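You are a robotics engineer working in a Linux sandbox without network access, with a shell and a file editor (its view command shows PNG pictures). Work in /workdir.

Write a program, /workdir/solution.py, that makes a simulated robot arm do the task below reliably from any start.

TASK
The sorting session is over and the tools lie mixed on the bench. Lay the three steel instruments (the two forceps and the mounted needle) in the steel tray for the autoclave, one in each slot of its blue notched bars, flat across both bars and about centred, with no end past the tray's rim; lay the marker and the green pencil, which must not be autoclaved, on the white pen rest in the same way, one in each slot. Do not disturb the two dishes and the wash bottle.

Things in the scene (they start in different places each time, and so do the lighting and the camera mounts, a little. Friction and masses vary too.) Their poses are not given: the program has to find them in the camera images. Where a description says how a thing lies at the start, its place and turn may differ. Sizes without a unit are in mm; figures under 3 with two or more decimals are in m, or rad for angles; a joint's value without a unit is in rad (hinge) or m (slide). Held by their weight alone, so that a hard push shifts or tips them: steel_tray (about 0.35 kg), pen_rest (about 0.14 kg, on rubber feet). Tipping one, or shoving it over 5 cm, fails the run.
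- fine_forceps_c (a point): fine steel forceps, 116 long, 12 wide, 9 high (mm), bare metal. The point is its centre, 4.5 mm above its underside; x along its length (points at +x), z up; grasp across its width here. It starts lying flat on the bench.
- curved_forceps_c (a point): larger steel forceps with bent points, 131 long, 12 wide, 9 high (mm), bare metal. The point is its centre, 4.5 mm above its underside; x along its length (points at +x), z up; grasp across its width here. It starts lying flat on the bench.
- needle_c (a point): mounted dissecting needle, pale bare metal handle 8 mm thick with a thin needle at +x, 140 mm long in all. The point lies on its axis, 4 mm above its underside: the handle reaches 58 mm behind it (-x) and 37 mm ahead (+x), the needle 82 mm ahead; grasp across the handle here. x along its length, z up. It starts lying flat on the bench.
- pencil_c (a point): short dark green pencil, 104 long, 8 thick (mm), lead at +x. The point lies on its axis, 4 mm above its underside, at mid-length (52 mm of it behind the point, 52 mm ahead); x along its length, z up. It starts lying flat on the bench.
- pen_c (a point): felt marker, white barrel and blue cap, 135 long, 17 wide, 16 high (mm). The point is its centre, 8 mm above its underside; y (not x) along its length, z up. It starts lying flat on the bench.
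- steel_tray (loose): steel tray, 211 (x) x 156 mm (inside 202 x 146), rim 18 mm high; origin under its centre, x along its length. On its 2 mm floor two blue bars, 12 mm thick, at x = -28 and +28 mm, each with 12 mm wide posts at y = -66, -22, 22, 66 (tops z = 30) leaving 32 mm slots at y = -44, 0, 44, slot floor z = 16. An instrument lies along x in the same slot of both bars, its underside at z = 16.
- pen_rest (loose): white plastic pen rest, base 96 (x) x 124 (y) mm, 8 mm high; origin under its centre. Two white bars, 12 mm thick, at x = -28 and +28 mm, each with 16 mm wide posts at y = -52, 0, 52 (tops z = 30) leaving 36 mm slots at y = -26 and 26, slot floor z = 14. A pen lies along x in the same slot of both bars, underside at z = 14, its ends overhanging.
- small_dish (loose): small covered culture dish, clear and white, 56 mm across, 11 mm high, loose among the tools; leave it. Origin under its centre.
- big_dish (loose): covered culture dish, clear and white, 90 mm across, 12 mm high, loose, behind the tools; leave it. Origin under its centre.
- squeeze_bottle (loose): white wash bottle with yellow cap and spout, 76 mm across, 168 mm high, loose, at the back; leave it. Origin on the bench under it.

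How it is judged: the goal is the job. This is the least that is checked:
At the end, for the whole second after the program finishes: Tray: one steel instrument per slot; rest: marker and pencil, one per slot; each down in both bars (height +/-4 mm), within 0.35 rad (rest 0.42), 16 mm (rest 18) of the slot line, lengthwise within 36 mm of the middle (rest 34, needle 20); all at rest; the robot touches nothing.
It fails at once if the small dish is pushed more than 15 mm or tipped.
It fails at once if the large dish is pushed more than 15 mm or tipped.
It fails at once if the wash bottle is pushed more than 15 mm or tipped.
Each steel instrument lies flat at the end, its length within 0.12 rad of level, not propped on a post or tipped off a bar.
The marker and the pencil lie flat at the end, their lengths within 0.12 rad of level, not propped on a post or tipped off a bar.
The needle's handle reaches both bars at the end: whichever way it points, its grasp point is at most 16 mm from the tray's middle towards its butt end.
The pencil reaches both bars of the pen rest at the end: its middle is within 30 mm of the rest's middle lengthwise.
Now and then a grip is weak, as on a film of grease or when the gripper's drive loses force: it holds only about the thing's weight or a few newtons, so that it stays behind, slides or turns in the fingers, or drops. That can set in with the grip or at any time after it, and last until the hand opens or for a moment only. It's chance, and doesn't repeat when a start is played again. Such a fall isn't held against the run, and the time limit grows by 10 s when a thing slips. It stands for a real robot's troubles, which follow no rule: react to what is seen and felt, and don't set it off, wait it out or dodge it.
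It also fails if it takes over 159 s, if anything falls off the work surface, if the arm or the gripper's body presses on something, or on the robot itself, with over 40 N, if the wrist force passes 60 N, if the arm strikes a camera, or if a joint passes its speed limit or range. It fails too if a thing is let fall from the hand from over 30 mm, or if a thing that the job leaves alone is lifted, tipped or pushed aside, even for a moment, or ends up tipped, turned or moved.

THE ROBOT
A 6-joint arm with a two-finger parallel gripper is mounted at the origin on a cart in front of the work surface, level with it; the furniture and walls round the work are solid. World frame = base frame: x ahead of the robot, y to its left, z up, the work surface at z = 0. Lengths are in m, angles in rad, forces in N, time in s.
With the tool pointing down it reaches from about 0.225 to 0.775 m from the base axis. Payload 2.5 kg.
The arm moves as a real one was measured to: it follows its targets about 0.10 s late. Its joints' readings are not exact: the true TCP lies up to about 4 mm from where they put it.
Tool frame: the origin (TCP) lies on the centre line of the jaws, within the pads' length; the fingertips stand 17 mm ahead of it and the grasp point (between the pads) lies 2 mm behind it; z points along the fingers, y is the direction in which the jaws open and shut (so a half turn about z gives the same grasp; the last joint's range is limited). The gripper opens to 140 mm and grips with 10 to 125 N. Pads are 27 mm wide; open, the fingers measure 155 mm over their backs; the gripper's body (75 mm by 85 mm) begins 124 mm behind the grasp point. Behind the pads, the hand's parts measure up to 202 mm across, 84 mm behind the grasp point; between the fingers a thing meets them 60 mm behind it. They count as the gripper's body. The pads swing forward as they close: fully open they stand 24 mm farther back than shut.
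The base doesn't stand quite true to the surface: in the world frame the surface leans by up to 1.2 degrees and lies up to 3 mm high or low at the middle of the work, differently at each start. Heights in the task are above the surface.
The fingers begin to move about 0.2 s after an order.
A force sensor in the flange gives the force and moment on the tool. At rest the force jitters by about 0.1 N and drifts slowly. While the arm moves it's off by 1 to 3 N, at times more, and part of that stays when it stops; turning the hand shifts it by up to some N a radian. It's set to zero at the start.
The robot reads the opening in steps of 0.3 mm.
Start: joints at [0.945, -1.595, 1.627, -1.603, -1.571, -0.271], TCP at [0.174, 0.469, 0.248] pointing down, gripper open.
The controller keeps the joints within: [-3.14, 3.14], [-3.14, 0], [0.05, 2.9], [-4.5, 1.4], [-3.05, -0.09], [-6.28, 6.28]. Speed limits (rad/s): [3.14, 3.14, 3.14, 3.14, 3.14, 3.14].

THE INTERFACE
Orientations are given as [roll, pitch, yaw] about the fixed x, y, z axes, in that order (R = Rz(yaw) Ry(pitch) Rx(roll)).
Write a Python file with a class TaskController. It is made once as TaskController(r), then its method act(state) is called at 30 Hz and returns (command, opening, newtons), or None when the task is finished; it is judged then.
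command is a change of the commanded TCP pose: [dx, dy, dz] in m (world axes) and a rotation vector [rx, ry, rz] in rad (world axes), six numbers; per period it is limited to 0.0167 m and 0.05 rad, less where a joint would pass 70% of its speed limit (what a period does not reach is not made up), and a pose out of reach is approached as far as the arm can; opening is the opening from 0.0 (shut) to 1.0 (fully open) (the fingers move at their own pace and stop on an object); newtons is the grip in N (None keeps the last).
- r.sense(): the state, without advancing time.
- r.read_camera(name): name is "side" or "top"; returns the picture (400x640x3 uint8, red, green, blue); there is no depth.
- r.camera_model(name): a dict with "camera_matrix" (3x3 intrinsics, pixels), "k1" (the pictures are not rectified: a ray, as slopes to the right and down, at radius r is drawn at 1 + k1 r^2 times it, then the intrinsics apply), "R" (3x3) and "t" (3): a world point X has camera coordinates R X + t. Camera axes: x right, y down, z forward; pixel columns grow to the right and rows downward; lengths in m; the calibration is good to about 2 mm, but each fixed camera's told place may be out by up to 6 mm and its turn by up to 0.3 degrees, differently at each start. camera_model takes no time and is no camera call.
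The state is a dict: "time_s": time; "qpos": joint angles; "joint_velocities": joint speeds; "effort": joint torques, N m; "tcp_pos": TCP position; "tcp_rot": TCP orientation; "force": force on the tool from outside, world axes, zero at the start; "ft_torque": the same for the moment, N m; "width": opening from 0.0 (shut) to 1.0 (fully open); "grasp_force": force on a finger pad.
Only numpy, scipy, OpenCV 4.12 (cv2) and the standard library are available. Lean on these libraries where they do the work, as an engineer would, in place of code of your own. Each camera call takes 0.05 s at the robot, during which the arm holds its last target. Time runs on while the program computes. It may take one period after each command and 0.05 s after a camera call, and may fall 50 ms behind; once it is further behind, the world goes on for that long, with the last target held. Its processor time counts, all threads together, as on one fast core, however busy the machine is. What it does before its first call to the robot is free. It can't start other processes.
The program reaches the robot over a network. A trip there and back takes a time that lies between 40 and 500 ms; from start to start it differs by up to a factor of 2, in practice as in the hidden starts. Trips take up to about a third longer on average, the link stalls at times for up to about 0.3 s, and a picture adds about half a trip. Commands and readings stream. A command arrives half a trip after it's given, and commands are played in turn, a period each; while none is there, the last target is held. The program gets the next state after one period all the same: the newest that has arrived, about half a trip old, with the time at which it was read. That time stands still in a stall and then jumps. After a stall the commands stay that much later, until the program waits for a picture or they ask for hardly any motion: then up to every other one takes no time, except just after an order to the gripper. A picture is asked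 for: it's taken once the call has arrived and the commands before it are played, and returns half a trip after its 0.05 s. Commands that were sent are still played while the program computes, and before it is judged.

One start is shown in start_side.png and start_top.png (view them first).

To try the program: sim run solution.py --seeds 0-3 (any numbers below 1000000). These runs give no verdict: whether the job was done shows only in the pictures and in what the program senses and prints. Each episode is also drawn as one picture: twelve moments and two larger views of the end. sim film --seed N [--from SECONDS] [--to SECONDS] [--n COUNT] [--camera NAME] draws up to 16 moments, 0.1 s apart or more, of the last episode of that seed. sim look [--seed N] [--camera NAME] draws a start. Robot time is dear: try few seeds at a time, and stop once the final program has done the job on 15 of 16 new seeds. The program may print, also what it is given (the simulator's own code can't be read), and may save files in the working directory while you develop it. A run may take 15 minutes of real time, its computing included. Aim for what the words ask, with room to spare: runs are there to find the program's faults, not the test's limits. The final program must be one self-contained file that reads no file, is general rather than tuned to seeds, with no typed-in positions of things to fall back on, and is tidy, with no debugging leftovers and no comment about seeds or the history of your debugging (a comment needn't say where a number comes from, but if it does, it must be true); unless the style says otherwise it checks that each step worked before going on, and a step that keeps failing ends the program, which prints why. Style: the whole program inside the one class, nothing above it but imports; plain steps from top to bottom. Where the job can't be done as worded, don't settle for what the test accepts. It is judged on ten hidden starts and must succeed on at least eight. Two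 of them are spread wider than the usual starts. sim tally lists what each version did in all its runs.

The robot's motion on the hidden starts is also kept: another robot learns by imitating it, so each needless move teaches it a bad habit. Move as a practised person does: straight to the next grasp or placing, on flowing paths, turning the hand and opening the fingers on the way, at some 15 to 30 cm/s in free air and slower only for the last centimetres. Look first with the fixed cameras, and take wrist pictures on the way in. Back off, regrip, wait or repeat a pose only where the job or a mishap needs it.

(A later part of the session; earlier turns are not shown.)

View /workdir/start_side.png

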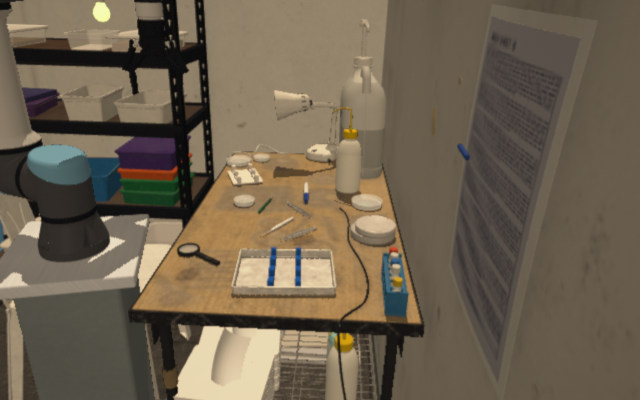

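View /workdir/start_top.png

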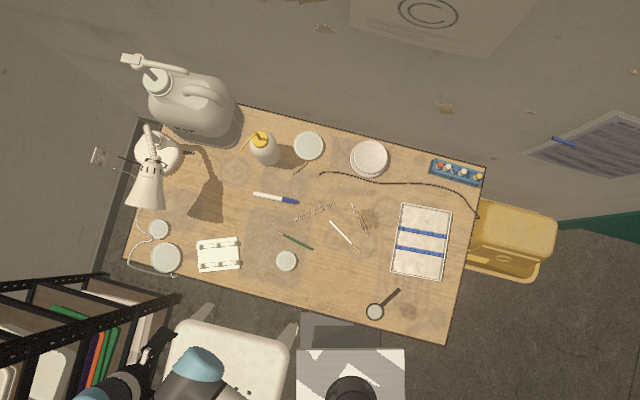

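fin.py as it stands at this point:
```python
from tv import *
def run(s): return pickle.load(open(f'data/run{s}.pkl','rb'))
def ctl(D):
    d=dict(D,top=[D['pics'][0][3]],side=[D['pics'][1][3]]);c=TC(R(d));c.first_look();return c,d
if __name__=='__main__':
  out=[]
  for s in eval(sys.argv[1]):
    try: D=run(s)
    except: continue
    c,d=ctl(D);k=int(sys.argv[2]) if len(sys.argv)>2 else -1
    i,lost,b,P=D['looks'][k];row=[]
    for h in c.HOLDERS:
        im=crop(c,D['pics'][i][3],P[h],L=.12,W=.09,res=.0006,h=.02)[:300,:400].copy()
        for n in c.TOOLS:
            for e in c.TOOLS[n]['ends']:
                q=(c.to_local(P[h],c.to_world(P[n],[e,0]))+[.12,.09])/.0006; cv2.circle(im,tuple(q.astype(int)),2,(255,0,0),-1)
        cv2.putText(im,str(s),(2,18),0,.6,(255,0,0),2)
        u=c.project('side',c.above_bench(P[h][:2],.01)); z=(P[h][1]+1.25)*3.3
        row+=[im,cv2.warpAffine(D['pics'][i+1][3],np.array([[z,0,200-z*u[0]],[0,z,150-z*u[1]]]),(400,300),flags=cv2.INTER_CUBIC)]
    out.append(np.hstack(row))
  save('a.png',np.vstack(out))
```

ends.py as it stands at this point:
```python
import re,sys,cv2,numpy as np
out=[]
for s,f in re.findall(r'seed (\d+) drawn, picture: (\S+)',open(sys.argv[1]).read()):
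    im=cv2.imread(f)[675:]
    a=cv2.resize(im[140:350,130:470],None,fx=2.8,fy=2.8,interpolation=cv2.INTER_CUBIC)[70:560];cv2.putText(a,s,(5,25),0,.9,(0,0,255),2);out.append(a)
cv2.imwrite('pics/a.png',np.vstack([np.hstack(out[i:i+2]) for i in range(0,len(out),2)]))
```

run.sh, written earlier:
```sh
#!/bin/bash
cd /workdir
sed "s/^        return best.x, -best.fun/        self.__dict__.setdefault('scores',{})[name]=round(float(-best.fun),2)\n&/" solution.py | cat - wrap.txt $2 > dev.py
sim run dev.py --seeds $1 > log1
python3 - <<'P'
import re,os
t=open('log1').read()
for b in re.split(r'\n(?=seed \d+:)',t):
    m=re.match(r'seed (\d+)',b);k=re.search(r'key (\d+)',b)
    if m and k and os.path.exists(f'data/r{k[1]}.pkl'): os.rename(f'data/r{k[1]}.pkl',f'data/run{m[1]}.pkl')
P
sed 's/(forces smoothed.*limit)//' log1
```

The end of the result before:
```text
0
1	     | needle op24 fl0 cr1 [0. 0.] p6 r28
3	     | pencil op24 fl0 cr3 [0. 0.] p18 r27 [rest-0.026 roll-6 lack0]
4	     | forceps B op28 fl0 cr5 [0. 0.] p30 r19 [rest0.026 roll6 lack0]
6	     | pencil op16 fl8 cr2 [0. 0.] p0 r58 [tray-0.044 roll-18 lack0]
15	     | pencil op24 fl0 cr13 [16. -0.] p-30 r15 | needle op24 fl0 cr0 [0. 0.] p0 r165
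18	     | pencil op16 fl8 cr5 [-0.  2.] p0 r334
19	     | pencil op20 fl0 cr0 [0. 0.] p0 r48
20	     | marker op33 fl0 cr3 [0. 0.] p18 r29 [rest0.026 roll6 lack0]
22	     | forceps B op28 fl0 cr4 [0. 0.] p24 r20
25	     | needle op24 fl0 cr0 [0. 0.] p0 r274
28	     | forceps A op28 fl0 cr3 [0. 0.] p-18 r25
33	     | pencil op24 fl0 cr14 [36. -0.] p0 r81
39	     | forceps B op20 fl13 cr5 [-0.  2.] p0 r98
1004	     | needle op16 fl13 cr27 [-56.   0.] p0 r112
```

```bash
cd /workdir; export OMP_NUM_THREADS=1; ./run.sh 1004-1004 only.txt; python3 fin.py '[1004]'
```

View /workdir/pics/a.png

```text
seed 1004: ran (24.87 s, 1.25 s of it while the program computed)
  peaks : {'wrist_N': 15.55, 'joint_speed': 0.49}
  printed:
    key 573447
    7.3 pick marker [528.2  81.2] p0 op45 fl0 creep 9.7/21.0 2.4s gap 13.3 F26 al-7 sight [array([2.6, 7.1])]
    11.1   place creep 2.6/6.4 1.7s roll0 err [ 0. -0.  0.]
    17.3 pick needle [668.7 105. ] p0 op16 fl13 creep 15.2/20.7 3.8s gap 5.7 F27 al-56 sight [array([1.2, 8.2])]
    21.0   place creep 2.9/8.5 1.3s roll0 err [0. 0. 0.]
         marker 0.73 at [  6.2 -28.1] meant [  4.4 -25.9] -0.0 -0.026
         needle 1.06 at [ 0.7 43.4] meant [-4. 44.] -1.6 0.044
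         set() holders moved [array([0., 0., 0.]), array([-0.3, -0.1, -0.2])]
    All five tools are seen in their slots.
seed 1004 drawn, picture: /workdir/pics/film_73_1004.png
1 run
```

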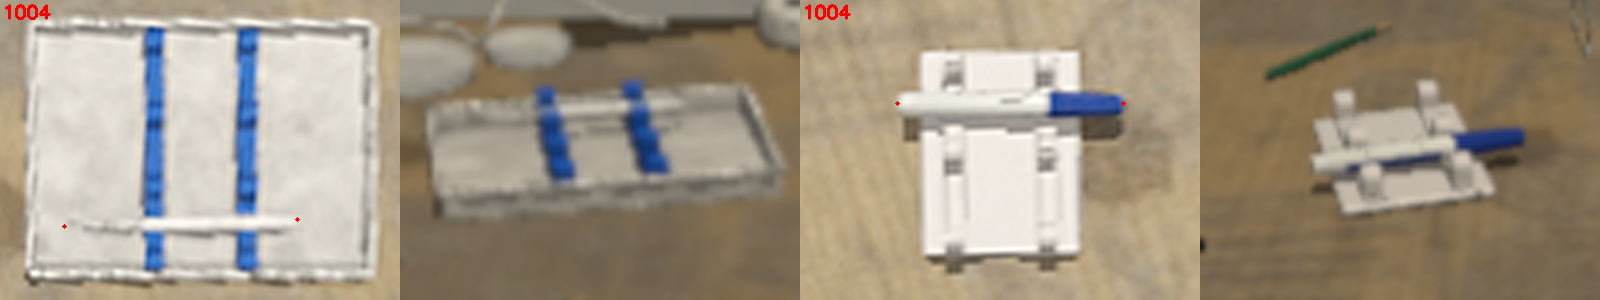

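```bash
cd /workdir; md5sum solution.py; grep -niE 'seed|debug|open\(|pickle' solution.py; sim run solution.py --seeds 2000-2007 | tee final2 | sed 's/(forces smoothed.*limit)//' | grep -v drawn; python3 ends.py final2
```

View /workdir/pics/a.png

```text
92d2b4cf5a1d2b9f01bf7ccba37f7dfd  solution.py
seed 2000: ran (44.28 s, 1.15 s of it while the program computed)
  peaks : {'wrist_N': 21.29, 'joint_speed': 0.51}
  printed:
    All five tools are seen in their slots.
seed 2001: ran (48.77 s, 1.52 s of it while the program computed)
  peaks : {'wrist_N': 22.48, 'joint_speed': 0.51}
  printed:
    The pencil slipped from the fingers; looking again.
    All five tools are seen in their slots.
seed 2002: ran (39.4 s, 1.22 s of it while the program computed)
  peaks : {'wrist_N': 20.57, 'joint_speed': 0.48}
  printed:
    All five tools are seen in their slots.
seed 2003: ran (46.02 s, 1.74 s of it while the program computed)
  peaks : {'wrist_N': 16.89, 'joint_speed': 0.51}
  printed:
    The forceps B slipped from the fingers; looking again.
    All five tools are seen in their slots.
seed 2004: ran (40.59 s, 1.23 s of it while the program computed)
  peaks : {'wrist_N': 19.09, 'joint_speed': 0.49}
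  printed:
    All five tools are seen in their slots.
seed 2005: ran (38.71 s, 1.27 s of it while the program computed)
  peaks : {'wrist_N': 18.81, 'joint_speed': 0.43}
  printed:
    All five tools are seen in their slots.
seed 2006: ran (42.83 s, 1.31 s of it while the program computed)
  peaks : {'wrist_N': 20.85, 'joint_speed': 0.48}
  printed:
    All five tools are seen in their slots.
seed 2007: ran (42.23 s, 1.3 s of it while the program computed)
  peaks : {'wrist_N': 16.59, 'joint_speed': 0.51}
  printed:
    All five tools are seen in their slots.
8 run
```

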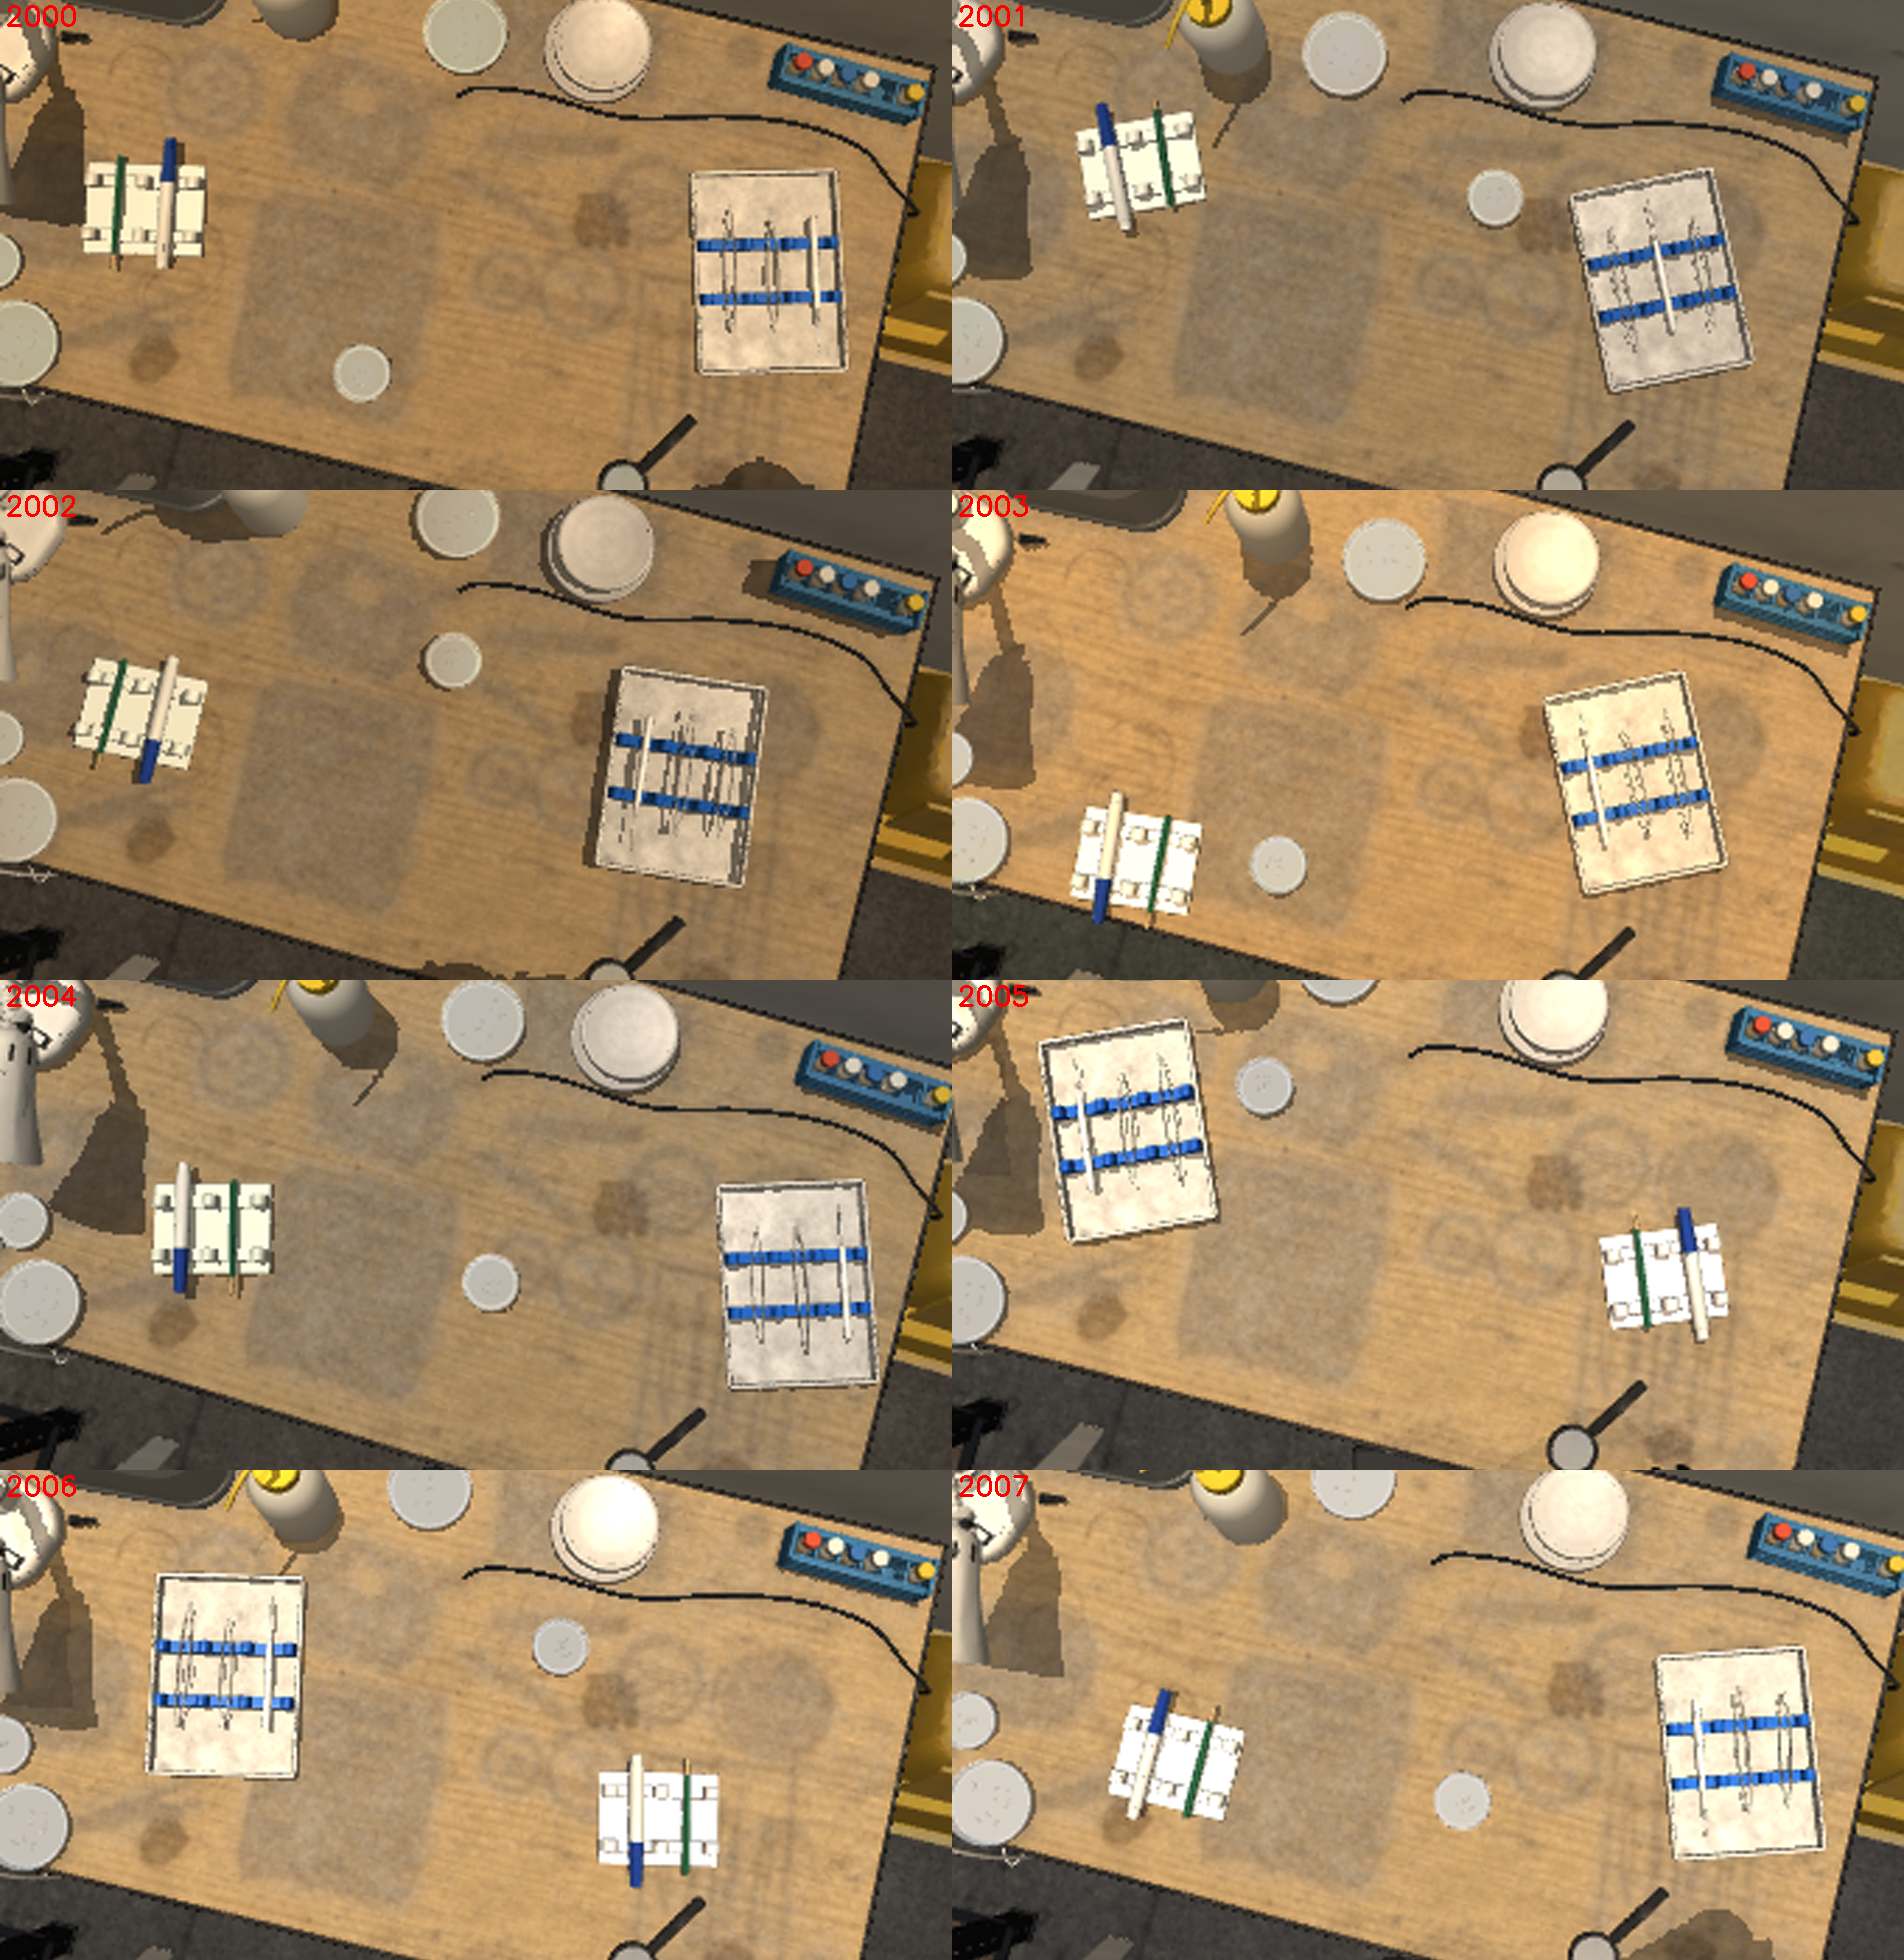

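```bash
cd /workdir; sim run solution.py --seeds 2008-2015 | tee final3 | sed 's/(forces smoothed.*limit)//' | grep -v drawn; python3 ends.py final3; sim tally; md5sum solution.py
```

View /workdir/pics/a.png

```text
seed 2008: ran (49.09 s, 1.55 s of it while the program computed)
  peaks : {'wrist_N': 17.88, 'joint_speed': 0.37}
  printed:
    The pencil slipped from the fingers; looking again.
    All five tools are seen in their slots.
seed 2009: ran (44.53 s, 1.27 s of it while the program computed)
  peaks : {'wrist_N': 19.06, 'joint_speed': 0.48}
  printed:
    All five tools are seen in their slots.
seed 2010: ran (49.44 s, 1.81 s of it while the program computed)
  peaks : {'wrist_N': 21.79, 'joint_speed': 0.25}
  printed:
    The forceps B slipped from the fingers; looking again.
    All five tools are seen in their slots.
seed 2011: ran (39.46 s, 1.23 s of it while the program computed)
  peaks : {'wrist_N': 19.86, 'joint_speed': 0.5}
  printed:
    All five tools are seen in their slots.
seed 2012: ran (43.87 s, 1.46 s of it while the program computed)
  peaks : {'wrist_N': 22.71, 'joint_speed': 0.54}
  printed:
    All five tools are seen in their slots.
seed 2013: ran (47.76 s, 1.88 s of it while the program computed)
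  peaks : {'wrist_N': 14.96, 'joint_speed': 0.4}
  printed:
    The needle slipped from the fingers; looking again.
    All five tools are seen in their slots.
seed 2014: ran (43.34 s, 1.19 s of it while the program computed)
  peaks : {'wrist_N': 16.84, 'joint_speed': 0.52}
  printed:
    All five tools are seen in their slots.
seed 2015: ran (42.44 s, 1.2 s of it while the program computed)
  peaks : {'wrist_N': 19.45, 'joint_speed': 0.37}
  printed:
    All five tools are seen in their slots.
8 run
versions 1-5: 46 runs
version 6, dev.py: 2 runs, on seeds 2-3; peak wrist force 48 N, highest fall 32 mm, largest shift of a thing to be left alone 0 mm
version 7, dev.py: 3 runs, on seeds 4-6; peak wrist force 61 N, highest fall 23 mm, largest shift of a thing to be left alone 0 mm
version 8, dev.py: 3 runs, on seeds 2,5-6; peak wrist force 21 N, highest fall 39 mm, largest shift of a thing to be left alone 0 mm
version 9, dev.py: 4 runs, on seeds 18,22,24,33; peak wrist force 63 N, highest fall 1 mm, largest shift of a thing to be left alone 0 mm
version 10, dev.py: 1 runs, on seeds 33; peak wrist force 64 N, highest fall 0 mm, largest shift of a thing to be left alone 0 mm
version 11, dev.py: 2 runs, on seeds 15,33; peak wrist force 22 N, highest fall 0 mm, largest shift of a thing to be left alone 0 mm
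version 12, dev.py: 1 runs, on seeds 33; peak wrist force 2 N, highest fall 0 mm, largest shift of a thing to be left alone 0 mm
version 13, dev.py: 1 runs, on seeds 33; peak wrist force 29 N, highest fall 0 mm, largest shift of a thing to be left alone 0 mm
version 14, solution.py: 8 runs, on seeds 1000-1007; peak wrist force 23 N, highest fall 16 mm, largest shift of a thing to be left alone 0 mm
version 15, dev.py: 1 runs, on seeds 1004; peak wrist force 15 N, highest fall 0 mm, largest shift of a thing to be left alone 0 mm
version 16, dev.py: 1 runs, on seeds 1004; peak wrist force 16 N, highest fall 0 mm, largest shift of a thing to be left alone 0 mm
version 17, solution.py as it stands: 16 runs, on seeds 2000-2015; peak wrist force 23 N, highest fall 1 mm, largest shift of a thing to be left alone 0 mm
92d2b4cf5a1d2b9f01bf7ccba37f7dfd  solution.py
```

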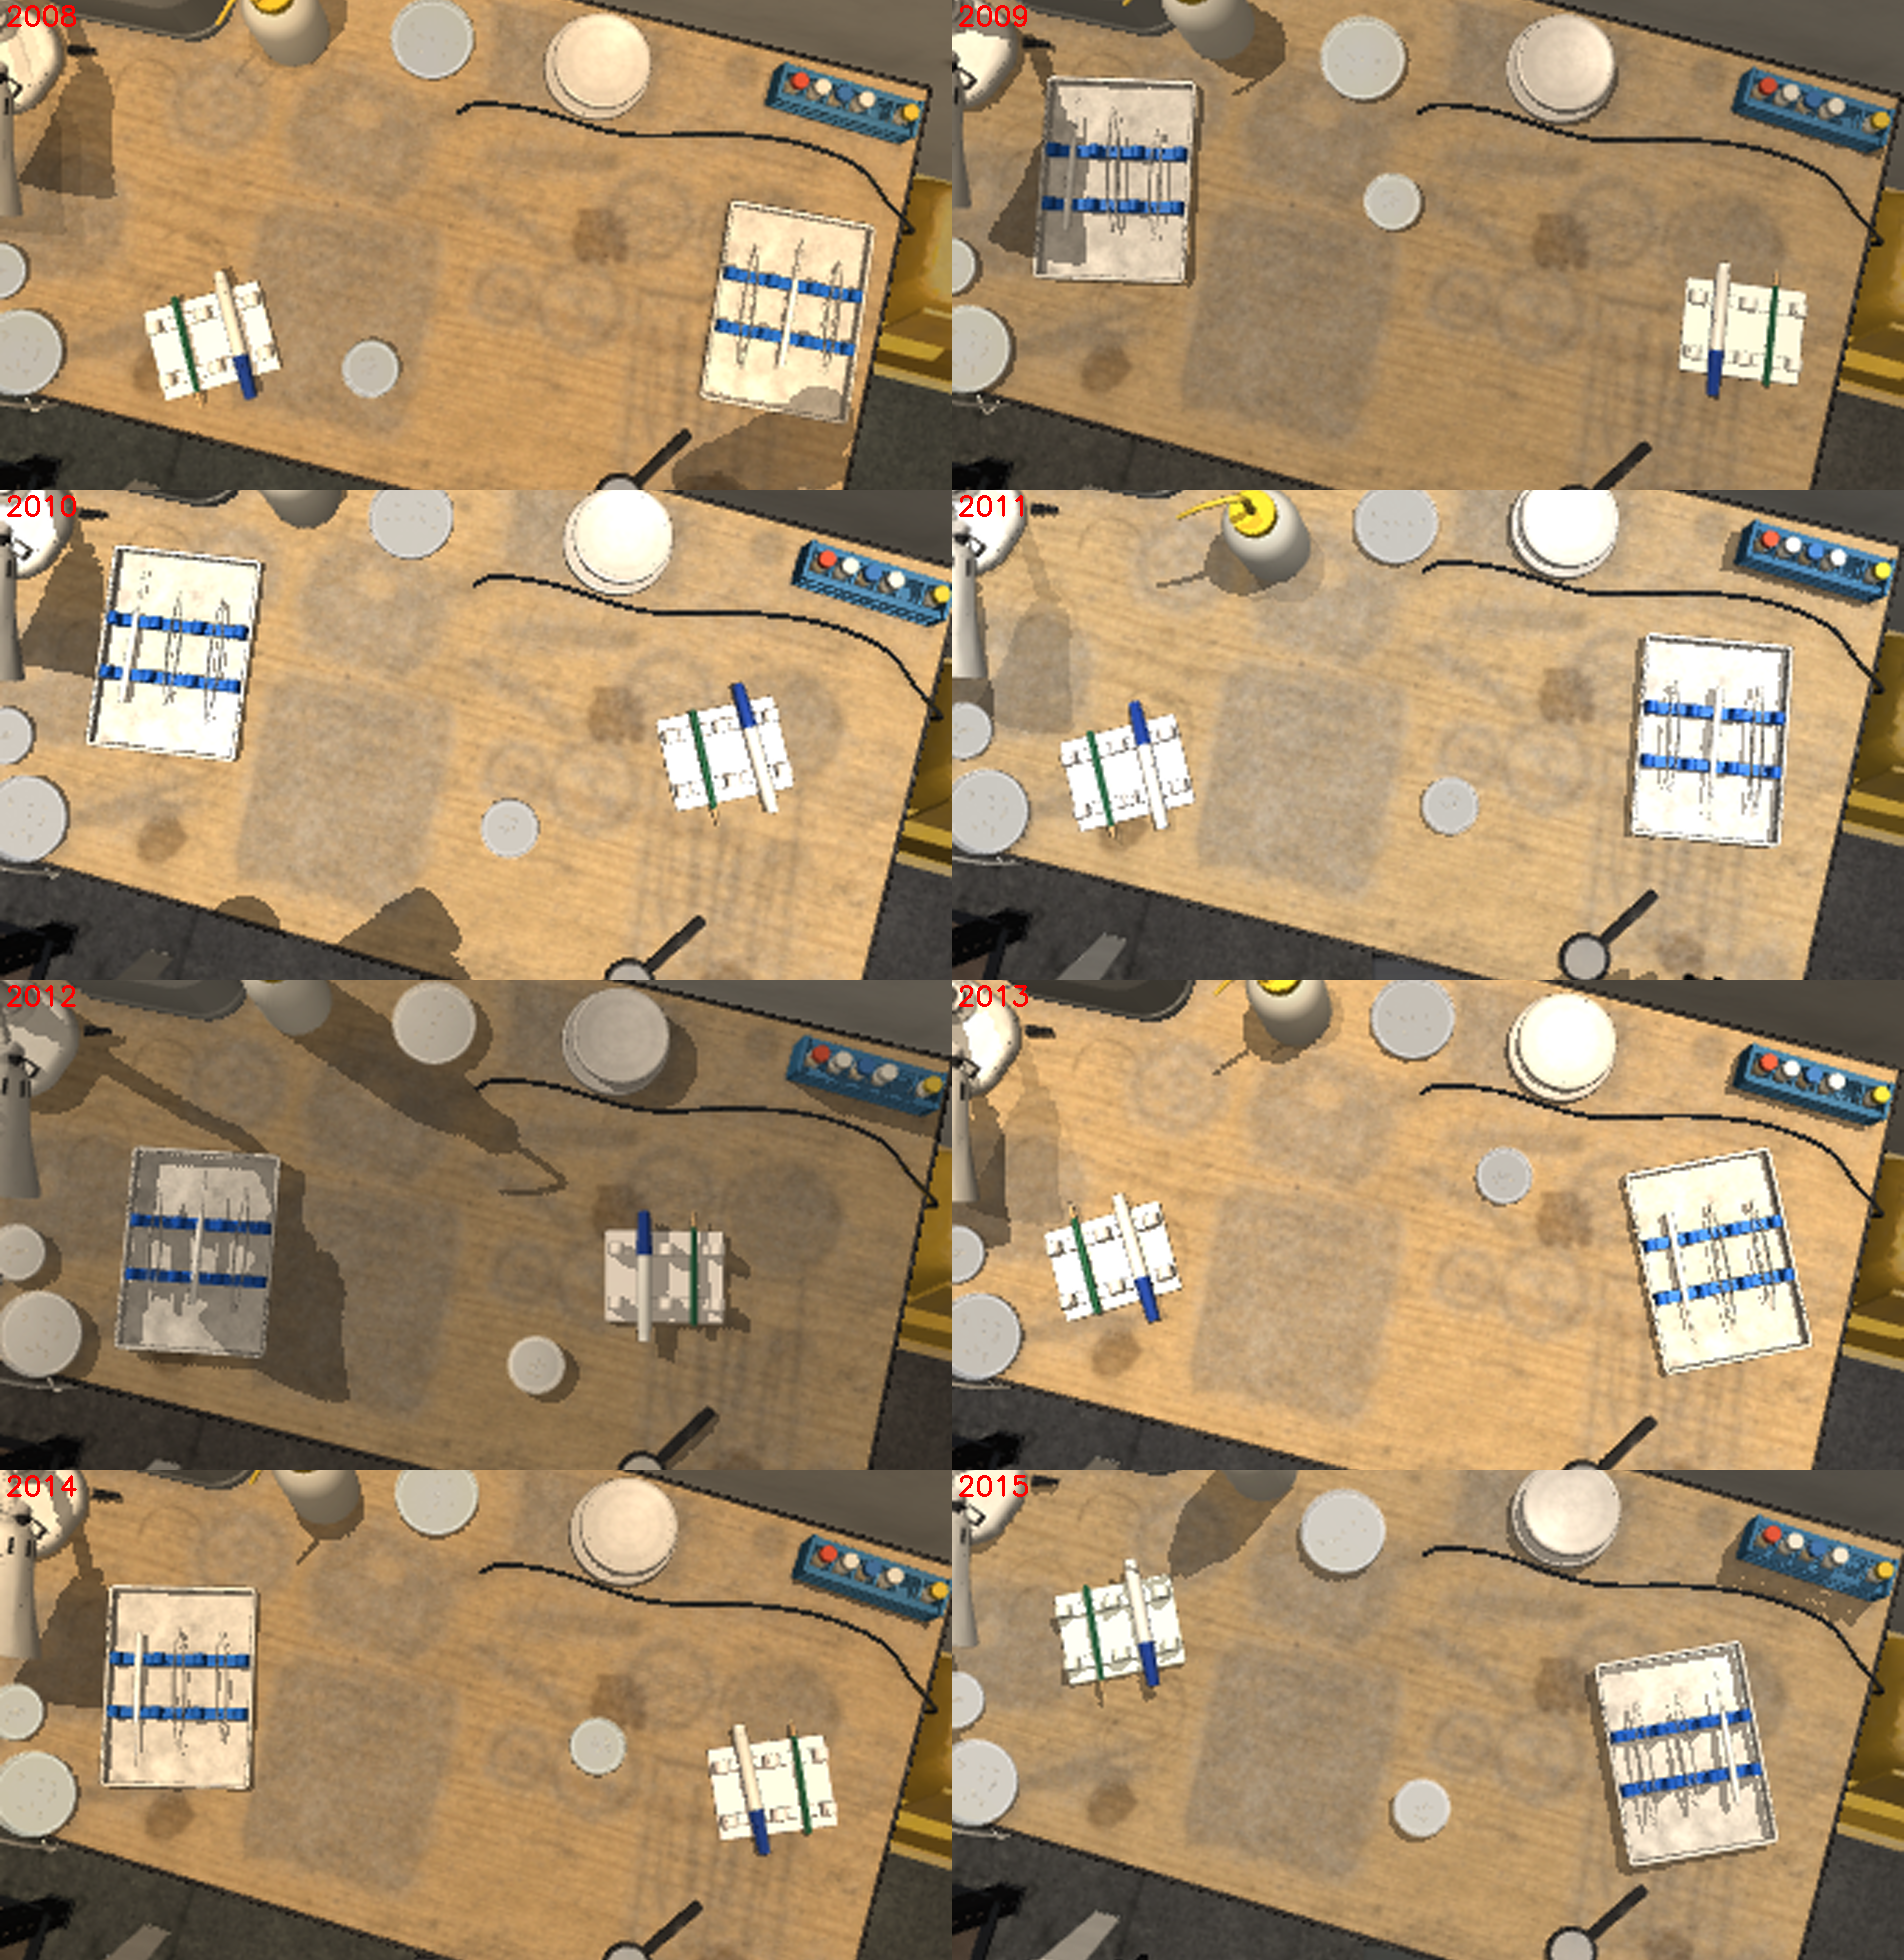

